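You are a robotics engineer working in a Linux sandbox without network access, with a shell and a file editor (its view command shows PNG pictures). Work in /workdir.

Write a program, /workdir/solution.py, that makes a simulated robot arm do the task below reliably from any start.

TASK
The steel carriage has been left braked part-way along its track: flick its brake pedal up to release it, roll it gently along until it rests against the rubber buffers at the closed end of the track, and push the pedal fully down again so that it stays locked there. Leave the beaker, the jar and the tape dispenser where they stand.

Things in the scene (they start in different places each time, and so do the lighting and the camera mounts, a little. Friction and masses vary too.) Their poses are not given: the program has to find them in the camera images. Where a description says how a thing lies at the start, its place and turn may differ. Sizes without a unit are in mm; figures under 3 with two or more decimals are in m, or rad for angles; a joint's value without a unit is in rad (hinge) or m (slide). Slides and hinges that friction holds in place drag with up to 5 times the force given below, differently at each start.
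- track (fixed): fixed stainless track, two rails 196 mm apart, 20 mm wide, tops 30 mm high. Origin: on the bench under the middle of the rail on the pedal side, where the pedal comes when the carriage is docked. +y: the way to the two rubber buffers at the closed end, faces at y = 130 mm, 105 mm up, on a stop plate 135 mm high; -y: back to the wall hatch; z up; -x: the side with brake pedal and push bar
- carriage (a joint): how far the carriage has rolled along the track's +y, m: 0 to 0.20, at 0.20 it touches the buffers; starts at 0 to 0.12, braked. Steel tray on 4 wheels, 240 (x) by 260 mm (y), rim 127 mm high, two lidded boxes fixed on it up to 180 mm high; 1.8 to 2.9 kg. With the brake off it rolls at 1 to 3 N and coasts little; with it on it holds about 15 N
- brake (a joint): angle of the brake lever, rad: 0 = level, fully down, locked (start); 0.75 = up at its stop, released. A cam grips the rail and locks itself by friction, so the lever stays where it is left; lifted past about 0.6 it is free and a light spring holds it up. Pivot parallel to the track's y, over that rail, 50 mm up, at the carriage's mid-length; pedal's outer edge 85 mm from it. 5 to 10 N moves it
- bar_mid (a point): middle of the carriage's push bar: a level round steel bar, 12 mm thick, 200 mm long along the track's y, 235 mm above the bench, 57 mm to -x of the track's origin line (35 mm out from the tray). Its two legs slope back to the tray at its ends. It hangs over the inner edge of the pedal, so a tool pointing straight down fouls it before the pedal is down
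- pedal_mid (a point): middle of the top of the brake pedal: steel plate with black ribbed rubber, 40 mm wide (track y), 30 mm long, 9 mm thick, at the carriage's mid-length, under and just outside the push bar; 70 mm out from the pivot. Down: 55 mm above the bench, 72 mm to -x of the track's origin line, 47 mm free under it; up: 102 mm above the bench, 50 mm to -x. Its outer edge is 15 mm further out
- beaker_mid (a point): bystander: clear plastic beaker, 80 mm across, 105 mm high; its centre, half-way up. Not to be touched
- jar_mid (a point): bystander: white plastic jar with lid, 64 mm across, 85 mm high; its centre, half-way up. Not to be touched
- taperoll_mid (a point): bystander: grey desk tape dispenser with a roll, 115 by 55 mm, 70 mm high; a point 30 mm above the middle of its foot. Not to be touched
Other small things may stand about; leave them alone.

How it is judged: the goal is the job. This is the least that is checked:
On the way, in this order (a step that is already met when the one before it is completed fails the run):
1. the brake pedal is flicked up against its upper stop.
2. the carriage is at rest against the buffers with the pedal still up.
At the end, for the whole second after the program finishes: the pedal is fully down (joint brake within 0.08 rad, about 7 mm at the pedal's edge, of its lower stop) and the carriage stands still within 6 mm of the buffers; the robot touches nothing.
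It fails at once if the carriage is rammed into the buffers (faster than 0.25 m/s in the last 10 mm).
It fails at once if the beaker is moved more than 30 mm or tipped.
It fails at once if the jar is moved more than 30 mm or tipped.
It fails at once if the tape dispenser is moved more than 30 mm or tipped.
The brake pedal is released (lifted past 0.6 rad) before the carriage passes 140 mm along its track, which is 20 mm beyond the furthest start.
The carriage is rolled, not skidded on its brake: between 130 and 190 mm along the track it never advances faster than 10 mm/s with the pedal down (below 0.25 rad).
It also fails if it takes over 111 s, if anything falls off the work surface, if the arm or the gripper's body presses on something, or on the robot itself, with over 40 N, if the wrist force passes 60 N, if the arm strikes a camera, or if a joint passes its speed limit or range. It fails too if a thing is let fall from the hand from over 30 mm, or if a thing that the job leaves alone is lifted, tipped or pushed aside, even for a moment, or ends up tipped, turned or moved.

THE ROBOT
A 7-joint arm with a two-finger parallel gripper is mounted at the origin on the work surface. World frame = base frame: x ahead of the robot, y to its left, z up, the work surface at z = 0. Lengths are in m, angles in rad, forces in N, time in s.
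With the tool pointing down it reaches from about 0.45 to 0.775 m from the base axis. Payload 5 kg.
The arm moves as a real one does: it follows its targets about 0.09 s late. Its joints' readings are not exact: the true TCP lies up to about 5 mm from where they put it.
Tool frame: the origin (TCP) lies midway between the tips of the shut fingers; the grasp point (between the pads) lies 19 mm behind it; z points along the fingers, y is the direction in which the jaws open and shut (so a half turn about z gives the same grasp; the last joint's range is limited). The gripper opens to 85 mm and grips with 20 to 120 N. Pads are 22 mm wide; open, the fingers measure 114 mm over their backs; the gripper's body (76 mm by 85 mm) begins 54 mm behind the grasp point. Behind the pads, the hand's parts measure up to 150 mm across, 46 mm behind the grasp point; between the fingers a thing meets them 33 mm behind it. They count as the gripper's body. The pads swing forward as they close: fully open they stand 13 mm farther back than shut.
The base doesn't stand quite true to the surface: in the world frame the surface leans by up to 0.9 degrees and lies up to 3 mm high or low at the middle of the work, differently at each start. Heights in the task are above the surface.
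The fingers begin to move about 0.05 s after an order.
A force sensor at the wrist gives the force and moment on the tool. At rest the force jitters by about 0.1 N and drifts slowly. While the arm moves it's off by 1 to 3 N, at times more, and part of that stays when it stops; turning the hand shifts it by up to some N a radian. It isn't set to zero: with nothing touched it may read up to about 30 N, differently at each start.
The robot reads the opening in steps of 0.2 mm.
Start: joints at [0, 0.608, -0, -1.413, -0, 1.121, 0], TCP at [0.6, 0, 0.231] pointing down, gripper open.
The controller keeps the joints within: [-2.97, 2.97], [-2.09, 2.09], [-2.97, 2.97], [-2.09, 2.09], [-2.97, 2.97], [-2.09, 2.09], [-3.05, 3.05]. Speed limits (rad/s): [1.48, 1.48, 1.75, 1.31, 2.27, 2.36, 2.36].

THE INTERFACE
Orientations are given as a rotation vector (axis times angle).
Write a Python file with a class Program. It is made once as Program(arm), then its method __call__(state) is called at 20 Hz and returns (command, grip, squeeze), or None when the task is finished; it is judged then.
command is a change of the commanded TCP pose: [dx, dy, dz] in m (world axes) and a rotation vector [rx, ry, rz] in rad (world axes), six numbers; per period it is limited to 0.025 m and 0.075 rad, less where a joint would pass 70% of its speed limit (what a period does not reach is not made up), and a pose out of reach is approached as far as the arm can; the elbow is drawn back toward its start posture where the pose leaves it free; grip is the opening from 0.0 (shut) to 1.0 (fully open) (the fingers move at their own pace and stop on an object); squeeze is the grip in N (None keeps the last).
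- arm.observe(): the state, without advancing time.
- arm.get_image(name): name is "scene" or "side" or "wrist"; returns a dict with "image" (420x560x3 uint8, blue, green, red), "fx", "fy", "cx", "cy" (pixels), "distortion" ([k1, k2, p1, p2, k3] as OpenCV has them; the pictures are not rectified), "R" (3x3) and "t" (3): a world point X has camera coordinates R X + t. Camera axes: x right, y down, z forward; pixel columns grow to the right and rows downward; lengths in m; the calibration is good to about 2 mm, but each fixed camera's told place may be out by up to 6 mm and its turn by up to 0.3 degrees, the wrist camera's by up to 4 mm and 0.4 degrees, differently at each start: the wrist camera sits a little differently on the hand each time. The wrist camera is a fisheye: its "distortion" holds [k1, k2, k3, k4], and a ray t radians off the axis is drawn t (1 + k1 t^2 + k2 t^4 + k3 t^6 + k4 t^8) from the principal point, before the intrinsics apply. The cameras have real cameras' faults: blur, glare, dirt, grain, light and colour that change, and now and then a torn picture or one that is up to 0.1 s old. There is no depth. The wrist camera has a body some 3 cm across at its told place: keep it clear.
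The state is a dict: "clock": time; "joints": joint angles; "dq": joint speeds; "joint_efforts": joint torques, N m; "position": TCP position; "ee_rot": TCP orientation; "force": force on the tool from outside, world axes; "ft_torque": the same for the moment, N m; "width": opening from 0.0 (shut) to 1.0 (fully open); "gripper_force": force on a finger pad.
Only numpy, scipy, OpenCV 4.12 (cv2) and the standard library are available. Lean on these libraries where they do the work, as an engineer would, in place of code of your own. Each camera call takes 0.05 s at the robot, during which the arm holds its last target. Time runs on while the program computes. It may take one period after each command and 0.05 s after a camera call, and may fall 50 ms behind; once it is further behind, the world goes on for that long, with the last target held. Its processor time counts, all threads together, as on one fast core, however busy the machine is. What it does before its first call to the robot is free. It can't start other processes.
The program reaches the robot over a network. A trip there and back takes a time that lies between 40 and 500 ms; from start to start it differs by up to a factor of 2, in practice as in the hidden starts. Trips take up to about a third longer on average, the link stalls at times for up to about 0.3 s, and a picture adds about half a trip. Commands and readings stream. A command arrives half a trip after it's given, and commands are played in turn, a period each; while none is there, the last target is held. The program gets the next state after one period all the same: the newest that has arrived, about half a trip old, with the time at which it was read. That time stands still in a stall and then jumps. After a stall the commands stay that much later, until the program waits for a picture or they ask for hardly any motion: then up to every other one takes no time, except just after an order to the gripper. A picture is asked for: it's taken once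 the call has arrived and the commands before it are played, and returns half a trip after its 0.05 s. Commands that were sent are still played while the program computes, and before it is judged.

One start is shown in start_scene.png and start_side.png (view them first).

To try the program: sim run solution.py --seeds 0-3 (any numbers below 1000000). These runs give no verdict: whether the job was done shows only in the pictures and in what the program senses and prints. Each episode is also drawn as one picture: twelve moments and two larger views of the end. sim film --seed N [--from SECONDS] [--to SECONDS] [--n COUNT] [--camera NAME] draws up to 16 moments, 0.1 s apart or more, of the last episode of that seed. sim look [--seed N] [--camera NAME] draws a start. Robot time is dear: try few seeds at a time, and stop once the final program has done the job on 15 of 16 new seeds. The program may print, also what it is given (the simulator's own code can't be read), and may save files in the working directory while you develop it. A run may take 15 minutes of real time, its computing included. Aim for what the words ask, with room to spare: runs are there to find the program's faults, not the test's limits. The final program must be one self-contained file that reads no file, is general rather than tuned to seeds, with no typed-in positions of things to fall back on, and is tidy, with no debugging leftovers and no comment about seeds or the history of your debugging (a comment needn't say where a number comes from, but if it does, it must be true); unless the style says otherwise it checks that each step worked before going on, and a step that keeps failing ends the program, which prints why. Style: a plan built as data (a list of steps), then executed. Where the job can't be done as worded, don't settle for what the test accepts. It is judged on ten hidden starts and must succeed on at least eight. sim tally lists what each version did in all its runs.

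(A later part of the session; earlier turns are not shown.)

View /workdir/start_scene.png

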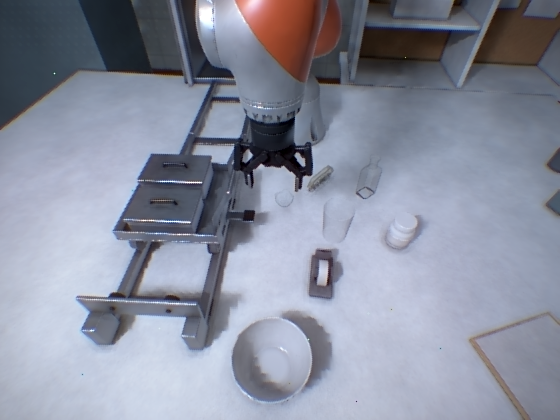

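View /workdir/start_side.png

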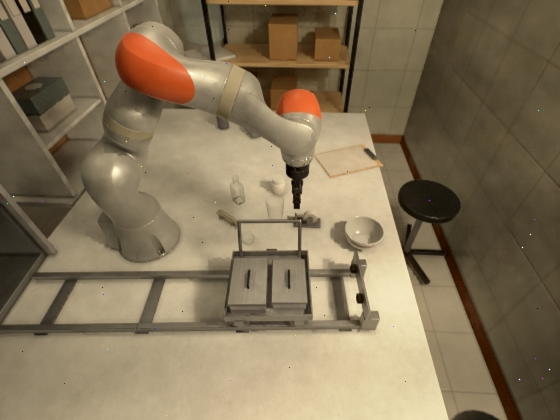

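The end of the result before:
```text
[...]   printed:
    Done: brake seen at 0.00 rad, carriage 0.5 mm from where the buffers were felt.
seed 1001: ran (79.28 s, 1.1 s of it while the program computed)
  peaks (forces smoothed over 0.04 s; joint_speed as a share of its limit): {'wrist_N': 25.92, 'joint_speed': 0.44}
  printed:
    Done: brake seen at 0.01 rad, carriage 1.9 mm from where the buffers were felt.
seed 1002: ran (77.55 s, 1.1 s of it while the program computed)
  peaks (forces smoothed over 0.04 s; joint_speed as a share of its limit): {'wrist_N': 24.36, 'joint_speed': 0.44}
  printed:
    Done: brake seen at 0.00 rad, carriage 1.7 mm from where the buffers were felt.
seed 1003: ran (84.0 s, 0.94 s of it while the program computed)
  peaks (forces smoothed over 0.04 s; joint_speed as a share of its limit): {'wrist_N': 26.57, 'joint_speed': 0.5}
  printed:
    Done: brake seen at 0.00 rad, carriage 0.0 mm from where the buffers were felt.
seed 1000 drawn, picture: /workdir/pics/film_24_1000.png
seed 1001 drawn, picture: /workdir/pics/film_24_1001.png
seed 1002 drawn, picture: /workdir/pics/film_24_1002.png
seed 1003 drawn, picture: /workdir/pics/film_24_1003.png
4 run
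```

```bash
cd /workdir; for s in 1001 1002; do for t in 52 54 55 56 57 58 62 66 70 77; do echo $s $t $(sim film --seed $s --from $t --to $t --n 1 --camera side | grep -o '/workdir.*png'); done; done > l.txt; python3 - <<'E'
import cv2,numpy as np
L=[l.split() for l in open('l.txt')]; print(L[0], cv2.imread(L[0][2]).shape)
cv2.imwrite('m2.png',np.hstack([cv2.imread(L[k][2]) for k in (9,19)]))
E
```

View /workdir/m2.png

```text
['1001', '52', '/workdir/pics/part_0_1001.png'] (450, 1200, 3)
```

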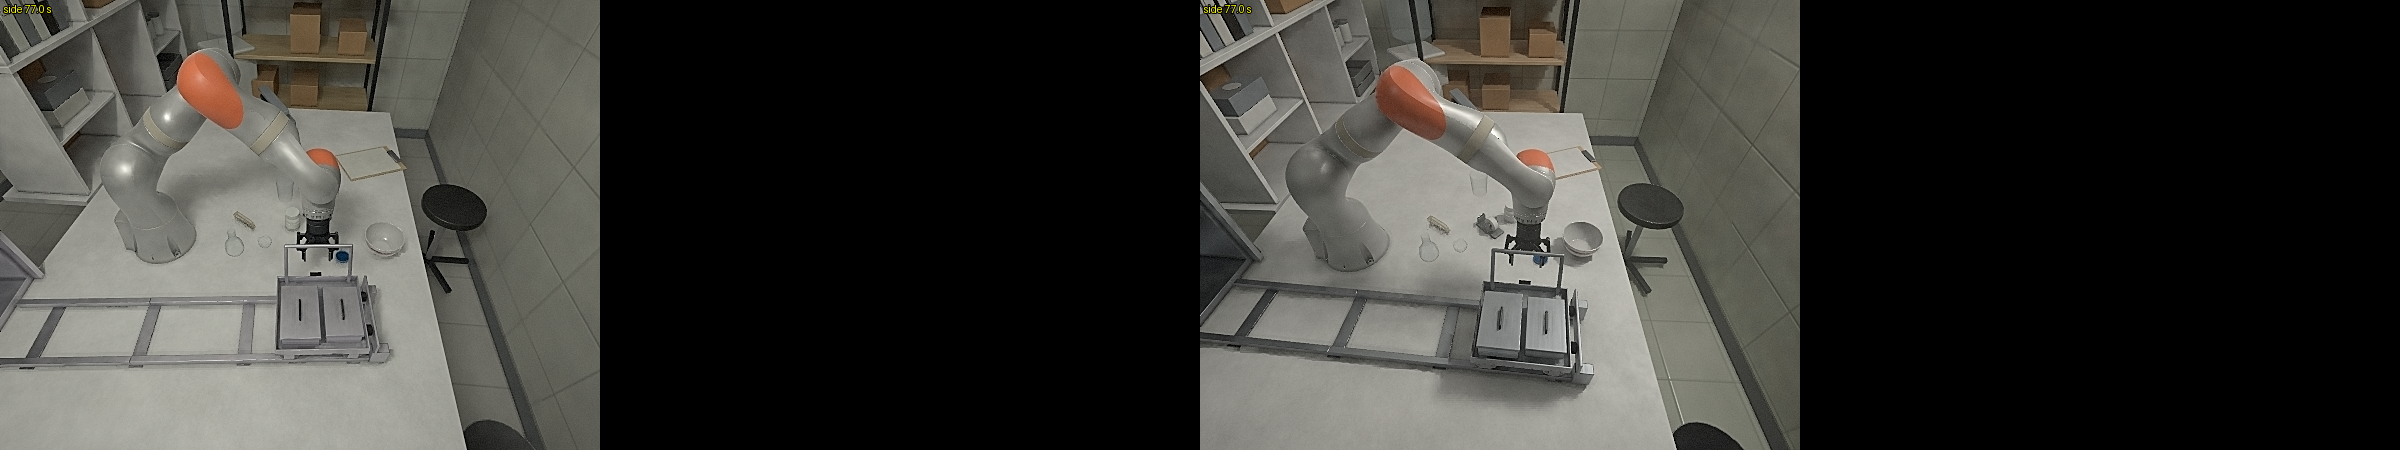

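```bash
cd /workdir; python3 - <<'E'
import cv2,numpy as np
L=[l.split() for l in open('l.txt')]
g=lambda k:cv2.imread(L[k][2],0)[:,:600].astype('f4')
for base,(x,y) in((0,(283,296)),(10,(283,305))):
    T=g(base+9)[y:y+45,x:x+72]
    for k in range(base,base+10):
        W=np.array([[1,0,x],[0,1,y]],'f4'); c,W=cv2.findTransformECC(T,g(k),W,cv2.MOTION_TRANSLATION,(3,100,1e-6),None,3)
        print(L[k][:2],'%.2f mm  corr %.3f'%((W[0,2]-x)*2.9,c))
E
```

```text
['1001', '52'] -6.51 mm  corr 0.989
['1001', '54'] -0.67 mm  corr 0.989
['1001', '55'] 0.05 mm  corr 0.995
['1001', '56'] 0.04 mm  corr 0.995
['1001', '57'] 0.06 mm  corr 0.996
['1001', '58'] 0.06 mm  corr 0.997
['1001', '62'] 0.06 mm  corr 0.998
['1001', '66'] 0.06 mm  corr 0.998
['1001', '70'] 0.03 mm  corr 0.998
['1001', '77'] -0.01 mm  corr 0.999
['1002', '52'] 0.67 mm  corr 0.983
['1002', '54'] 0.77 mm  corr 0.983
['1002', '55'] 0.68 mm  corr 0.985
['1002', '56'] 0.68 mm  corr 0.985
['1002', '57'] 0.72 mm  corr 0.987
['1002', '58'] 0.70 mm  corr 0.988
['1002', '62'] 0.78 mm  corr 0.988
['1002', '66'] 0.76 mm  corr 0.988
['1002', '70'] 0.64 mm  corr 0.989
['1002', '77'] 0.01 mm  corr 0.997
```

```bash
cd /workdir; sim run solution.py --seeds 1004-1009 | tee f2.txt
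```

```text
seed 1004: ran (84.53 s, 1.56 s of it while the program computed)
  peaks (forces smoothed over 0.04 s; joint_speed as a share of its limit): {'wrist_N': 25.3, 'joint_speed': 0.43}
  printed:
    Try 1 to find the carriage failed: two pictures of the track disagree.
    Done: brake seen at 0.00 rad, carriage 0.1 mm from where the buffers were felt.
seed 1005: ran (79.03 s, 1.12 s of it while the program computed)
  peaks (forces smoothed over 0.04 s; joint_speed as a share of its limit): {'wrist_N': 24.42, 'joint_speed': 0.48}
  printed:
    Done: brake seen at 0.00 rad, carriage 0.0 mm from where the buffers were felt.
seed 1006: ran (80.94 s, 1.07 s of it while the program computed)
  peaks (forces smoothed over 0.04 s; joint_speed as a share of its limit): {'wrist_N': 22.61, 'joint_speed': 0.5}
  printed:
    Done: brake seen at 0.00 rad, carriage 0.0 mm from where the buffers were felt.
seed 1007: ran (77.63 s, 1.13 s of it while the program computed)
  peaks (forces smoothed over 0.04 s; joint_speed as a share of its limit): {'wrist_N': 22.91, 'joint_speed': 0.54}
  printed:
    Done: brake seen at 0.00 rad, carriage 0.0 mm from where the buffers were felt.
seed 1008: ran (80.87 s, 0.87 s of it while the program computed)
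  peaks (forces smoothed over 0.04 s; joint_speed as a share of its limit): {'wrist_N': 24.84, 'joint_speed': 0.44}
  printed:
    Done: brake seen at 0.01 rad, carriage 0.4 mm from where the buffers were felt.
seed 1009: ran (81.31 s, 0.89 s of it while the program computed)
  peaks (forces smoothed over 0.04 s; joint_speed as a share of its limit): {'wrist_N': 26.3, 'joint_speed': 0.49}
  printed:
    Done: brake seen at 0.00 rad, carriage 0.0 mm from where the buffers were felt.
seed 1004 drawn, picture: /workdir/pics/film_30_1004.png
seed 1005 drawn, picture: /workdir/pics/film_30_1005.png
seed 1006 drawn, picture: /workdir/pics/film_30_1006.png
seed 1007 drawn, picture: /workdir/pics/film_30_1007.png
seed 1008 drawn, picture: /workdir/pics/film_30_1008.png
seed 1009 drawn, picture: /workdir/pics/film_30_1009.png
6 run
```

```bash
cd /workdir; sim run solution.py --seeds 1010-1015 | tee f3.txt; python3 - <<'E'
import cv2,numpy as np,glob
A=[];B=[]
for s in range(1000,1016):
    i=cv2.imread(glob.glob(f'pics/film_*_{s}.png')[0])
    w=cv2.resize(i[850:1050,200:450],(200,160)); sd=cv2.resize(i[860:1080,810:1090],(280,220))
    t=np.zeros((220,480,3),'u1'); t[30:190,:200]=w; t[:,200:]=sd; cv2.putText(t,str(s),(5,22),0,.7,(0,255,255),2); A.append(t)
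    B.append(np.clip(cv2.absdiff(i[:225,:300],i[450:675,900:1200]).astype(int)*4,0,255).astype('u1'))
G=lambda J:np.vstack([np.hstack(J[k:k+4]) for k in range(0,16,4)])
cv2.imwrite('m.png',G(A)); cv2.imwrite('m2.png',cv2.resize(G(B),None,fx=1.5,fy=1.5))
E
```

View /workdir/m.png

View /workdir/m2.png

```text
seed 1010: ran (78.77 s, 1.0 s of it while the program computed)
  peaks (forces smoothed over 0.04 s; joint_speed as a share of its limit): {'wrist_N': 26.82, 'joint_speed': 0.43}
  printed:
    Done: brake seen at 0.00 rad, carriage 0.3 mm from where the buffers were felt.
seed 1011: ran (86.66 s, 0.97 s of it while the program computed)
  peaks (forces smoothed over 0.04 s; joint_speed as a share of its limit): {'wrist_N': 25.65, 'joint_speed': 0.48}
  printed:
    Done: brake seen at 0.01 rad, carriage 0.0 mm from where the buffers were felt.
seed 1012: ran (85.23 s, 0.86 s of it while the program computed)
  peaks (forces smoothed over 0.04 s; joint_speed as a share of its limit): {'wrist_N': 27.07, 'joint_speed': 0.48}
  printed:
    Done: brake seen at 0.00 rad, carriage 0.4 mm from where the buffers were felt.
seed 1013: ran (81.88 s, 0.94 s of it while the program computed)
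  peaks (forces smoothed over 0.04 s; joint_speed as a share of its limit): {'wrist_N': 24.29, 'joint_speed': 0.43}
  printed:
    Done: brake seen at 0.00 rad, carriage 1.2 mm from where the buffers were felt.
seed 1014: ran (78.03 s, 0.82 s of it while the program computed)
  peaks (forces smoothed over 0.04 s; joint_speed as a share of its limit): {'wrist_N': 24.91, 'joint_speed': 0.52}
  printed:
    Done: brake seen at 0.01 rad, carriage 0.4 mm from where the buffers were felt.
seed 1015: ran (80.54 s, 1.0 s of it while the program computed)
  peaks (forces smoothed over 0.04 s; joint_speed as a share of its limit): {'wrist_N': 24.63, 'joint_speed': 0.54}
  printed:
    Done: brake seen at 0.01 rad, carriage 0.0 mm from where the buffers were felt.
seed 1010 drawn, picture: /workdir/pics/film_36_1010.png
seed 1011 drawn, picture: /workdir/pics/film_36_1011.png
seed 1012 drawn, picture: /workdir/pics/film_36_1012.png
seed 1013 drawn, picture: /workdir/pics/film_36_1013.png
seed 1014 drawn, picture: /workdir/pics/film_36_1014.png
seed 1015 drawn, picture: /workdir/pics/film_36_1015.png
6 run
```

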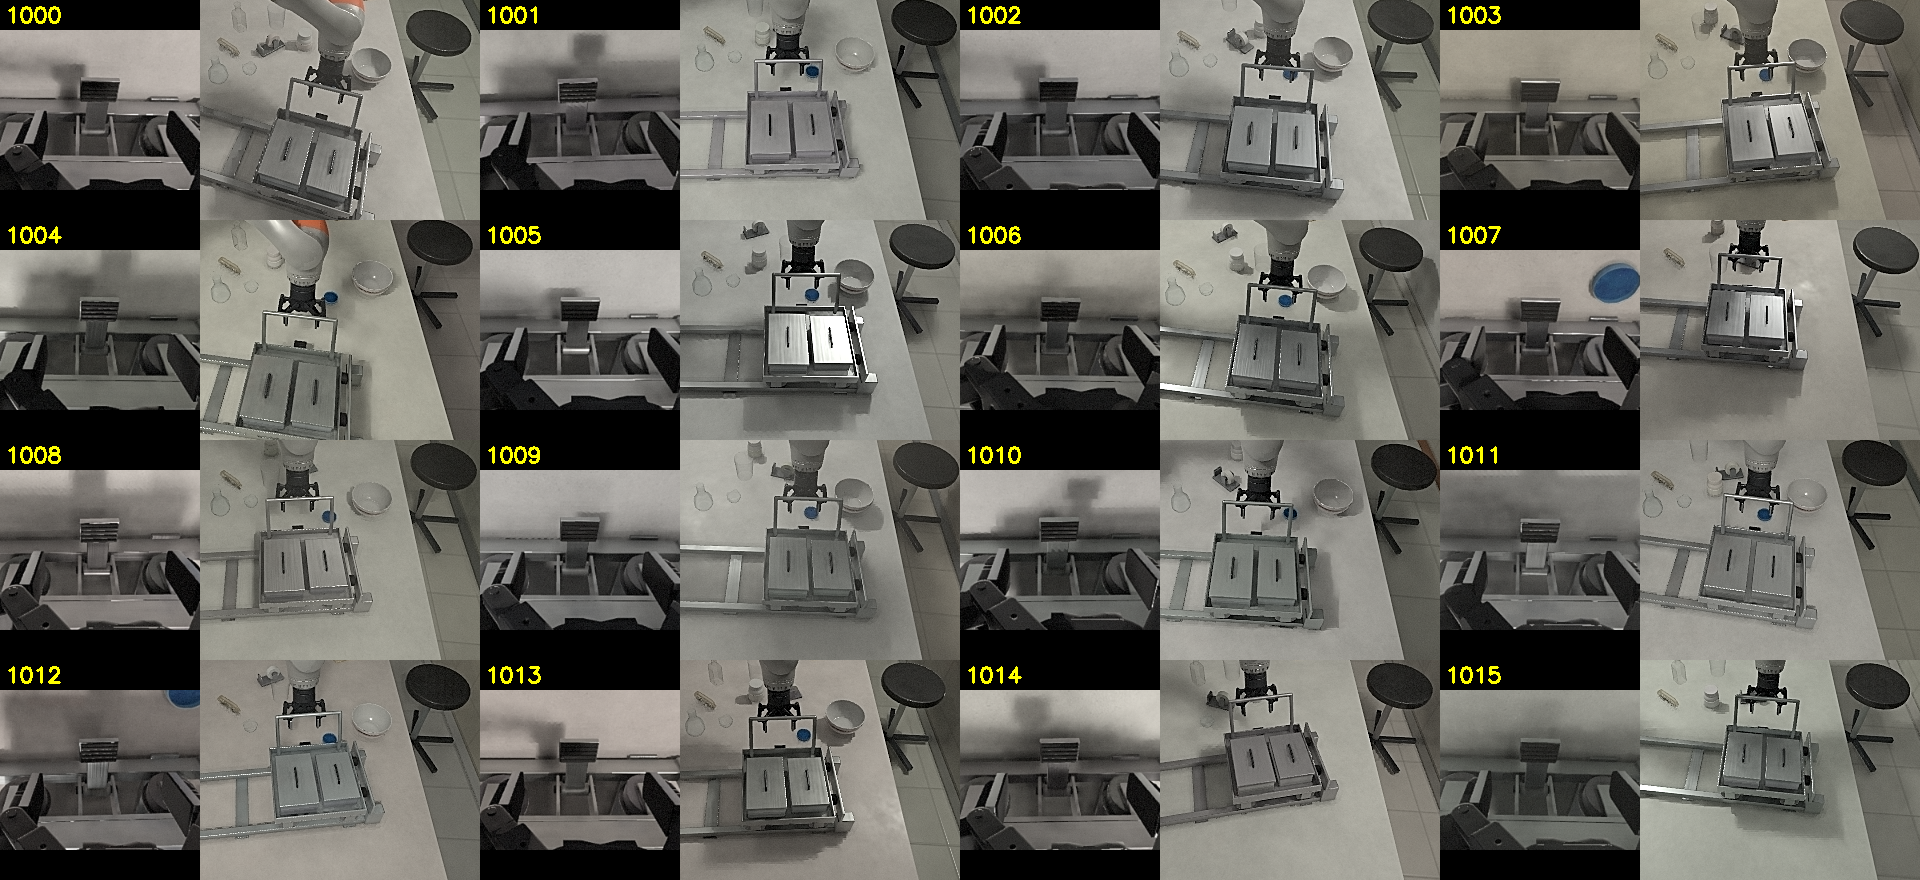

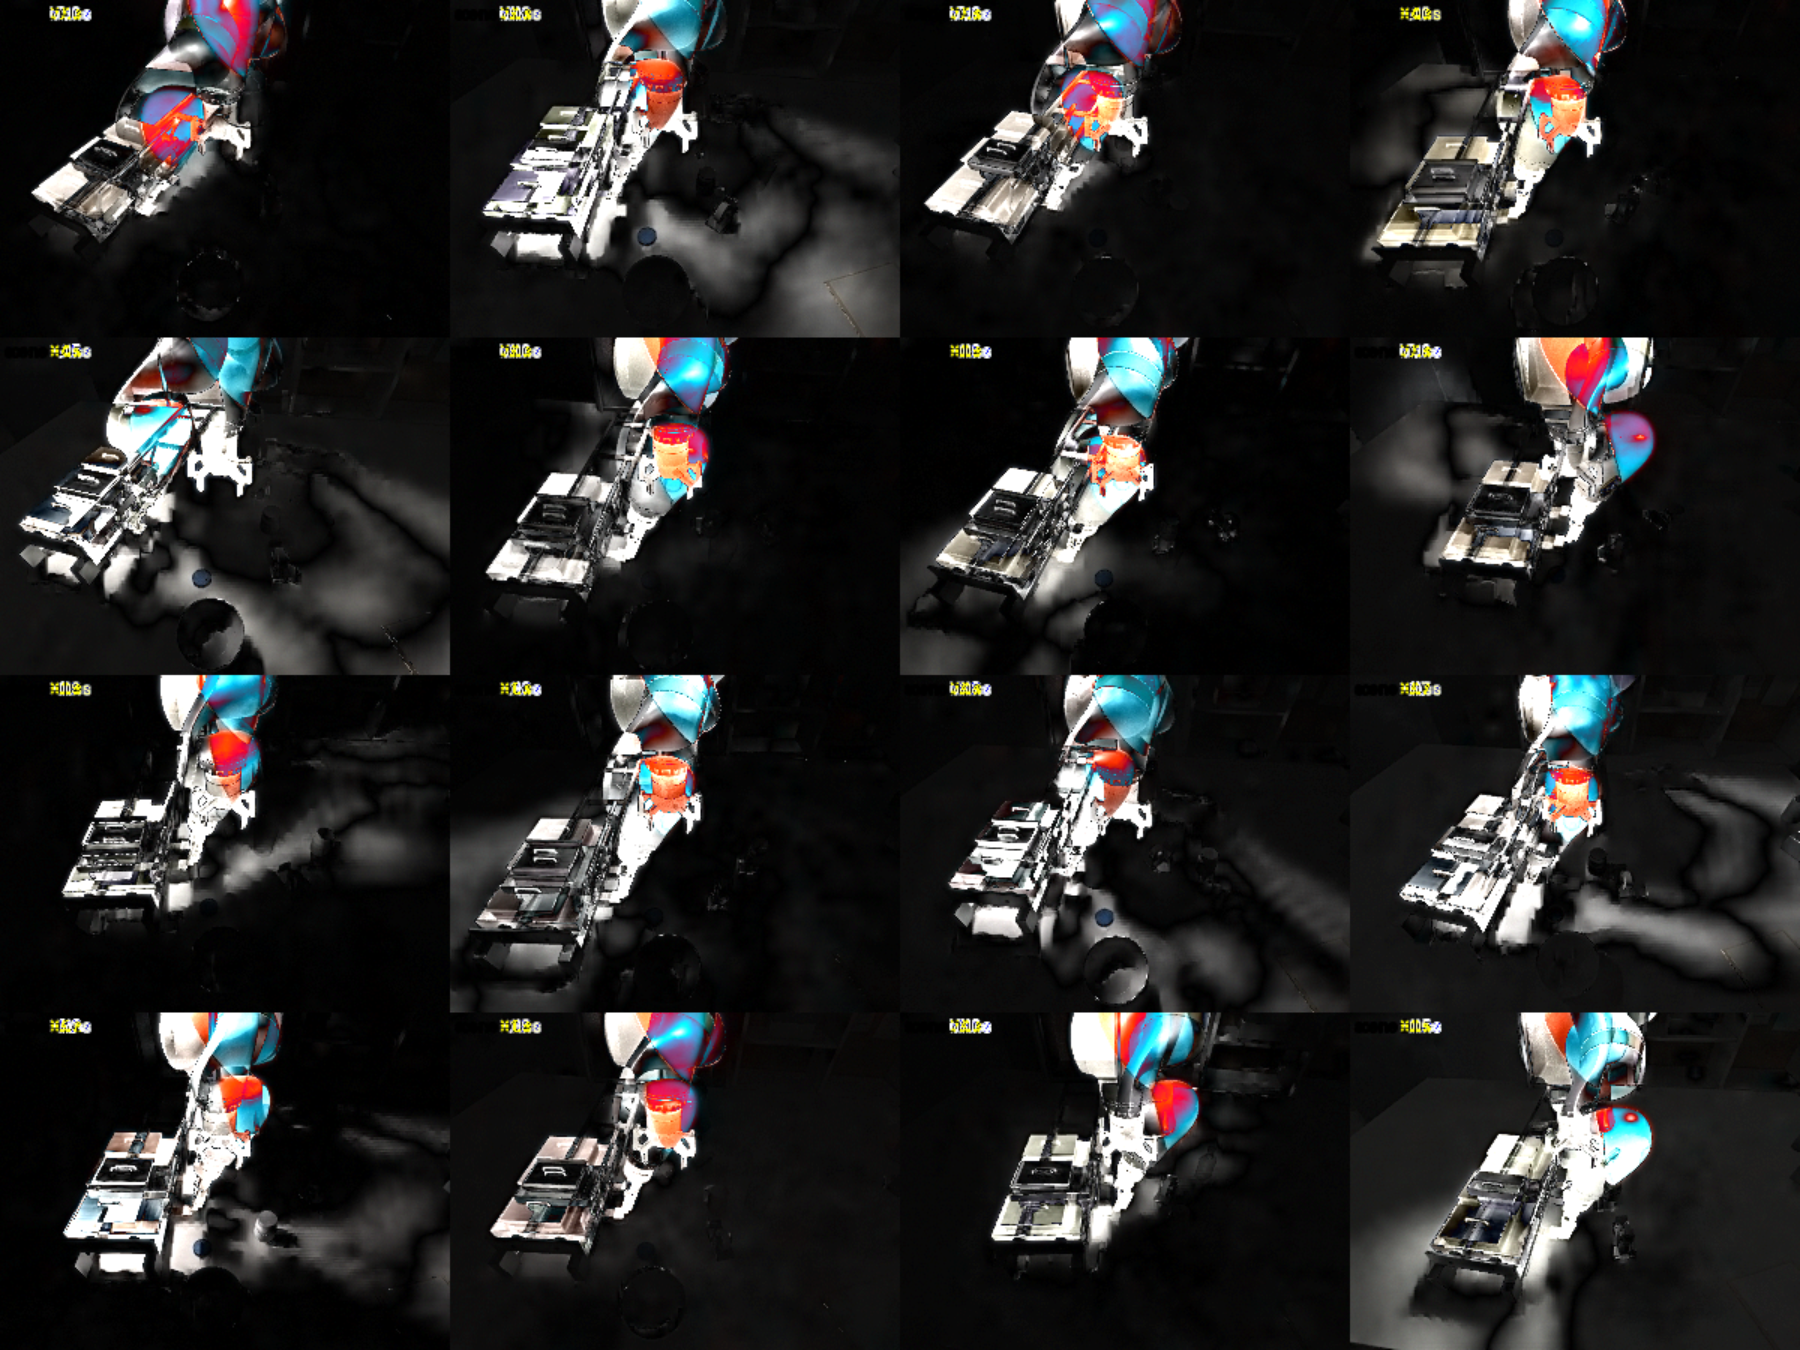

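```bash
cd /workdir; for a in "1012 scene" "1014 scene" "1015 side" "1007 side"; do set -- $a; sim film --seed $1 --n 2 --camera $2 | grep -o '/workdir.*png'; done > l.txt; python3 -c "
import cv2,numpy as np
I=[cv2.imread(l.strip()) for l in open('l.txt')]
cv2.imwrite('m.png',cv2.resize(np.hstack([np.vstack([i[140:360,190:490],i[140:360,790:1090]]) for i in I]),None,fx=1.6,fy=1.6,interpolation=cv2.INTER_CUBIC))"; sim tally; grep -n -i 'dbg\|seed\|open(' solution.py; tail -62 solution.py
```

View /workdir/m.png

```text
version 1, collect.py: 4 runs, on seeds 0-3; peak wrist force 1 N, highest fall 0 mm, largest shift of a thing to be left alone 0 mm
version 2, dev.py: 1 runs, on seeds 0; peak wrist force 2 N, highest fall 0 mm, largest shift of a thing to be left alone 0 mm
version 3, dev.py: 1 runs, on seeds 0; peak wrist force 28 N, highest fall 0 mm, largest shift of a thing to be left alone 0 mm
version 4, dev.py: 5 runs, on seeds 1-3,34-35; peak wrist force 25 N, highest fall 0 mm, largest shift of a thing to be left alone 0 mm
version 5, dev.py: 4 runs, on seeds 3,25,29,35; peak wrist force 26 N, highest fall 0 mm, largest shift of a thing to be left alone 0 mm
version 6, dev.py: 3 runs, on seeds 4,28-29; peak wrist force 27 N, highest fall 0 mm, largest shift of a thing to be left alone 0 mm
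version 7, dev.py: 1 runs, on seeds 5; peak wrist force 24 N, highest fall 0 mm, largest shift of a thing to be left alone 0 mm
version 8, dev.py: 1 runs, on seeds 18; peak wrist force 23 N, highest fall 0 mm, largest shift of a thing to be left alone 0 mm
version 9, solution.py as it stands: 16 runs, on seeds 1000-1015; peak wrist force 27 N, highest fall 0 mm, largest shift of a thing to be left alone 0 mm

    def check_locked(self):
        yield from self.read_pedal_close()
        require(self.brake < 0.06, f"the pedal is still up by {self.brake:.2f} rad")
        require(self.travel < 0.004, f"the carriage is {self.travel * 1000:.0f} mm off the buffers")


@dataclass(frozen=True)
class Step:
    """An action, a further check of its result, and what to do after it fails."""
    name: str
    action: Callable
    check: Optional[Callable] = None
    recovery: Optional[Callable] = None
    tries: int = 3


PLAN = [
    Step("raise the hand", Job.rise),
    Step("find the carriage", Job.survey, tries=5),
    Step("find the pedal from above", Job.find_pedal),
    Step("find the buffers", Job.find_buffers),
    Step("turn the hand to the pedal", Job.turn_to_pedal),
    Step("measure the pedal from close by", Job.measure_pedal),
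    Step("release the brake", Job.lift_pedal, Job.check_released, Job.back_out, tries=2),
    Step("roll the carriage to the buffers", Job.roll_carriage, Job.check_docked, Job.back_out, tries=2),
    Step("lock the brake", Job.press_pedal, Job.check_locked, Job.back_out, tries=2),
]


class Program:
    def __init__(self, arm):
        self.job = Job(arm, Hand(arm.observe()))
        self.commands = self.execute(PLAN)

    def __call__(self, state):
        self.job.hand.state = state
        return next(self.commands, None)

    def execute(self, plan):
        for step in plan:
            try:
                yield from self.attempt(step)
            except StepFailed as failure:
                print(f"Stopped: could not {step.name}: {failure}.")
                return
        print(f"Done: brake seen at {self.job.brake:.2f} rad, "
              f"carriage {max(self.job.travel, 0.0) * 1000:.1f} mm from where the buffers were felt.")

    def attempt(self, step):
        """Run a step until it works or its tries are used up."""
        for number in range(1, step.tries + 1):
            try:
                yield from step.action(self.job)
                if step.check:
                    yield from step.check(self.job)
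                return
            except StepFailed as failure:
                print(f"Try {number} to {step.name} failed: {failure}.")
            if step.recovery:
                yield from step.recovery(self.job)
        raise StepFailed(f"{step.tries} tries failed")
```

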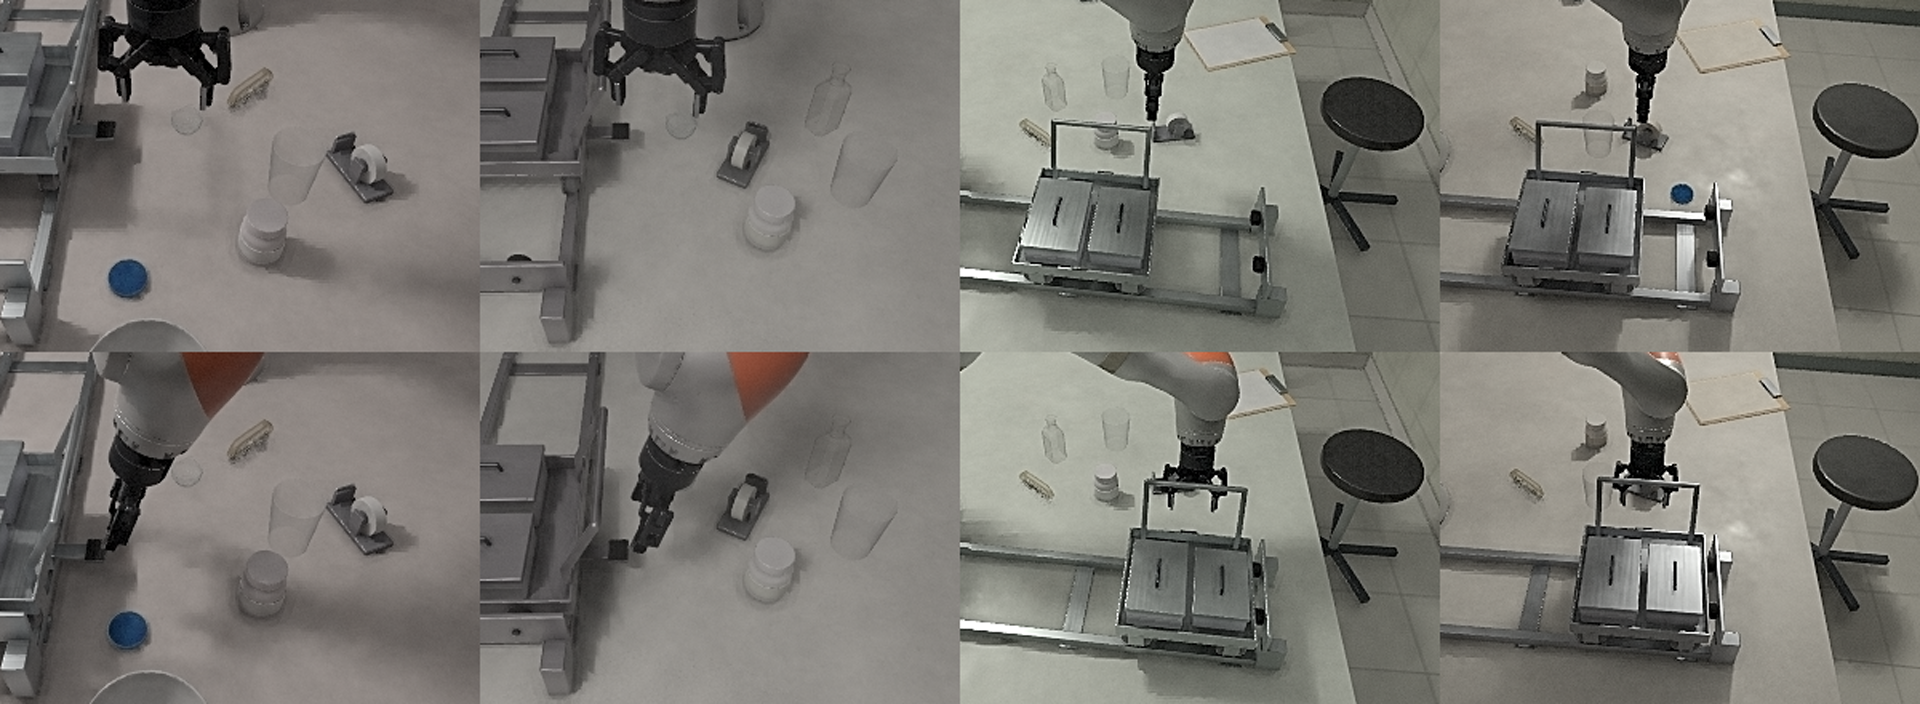

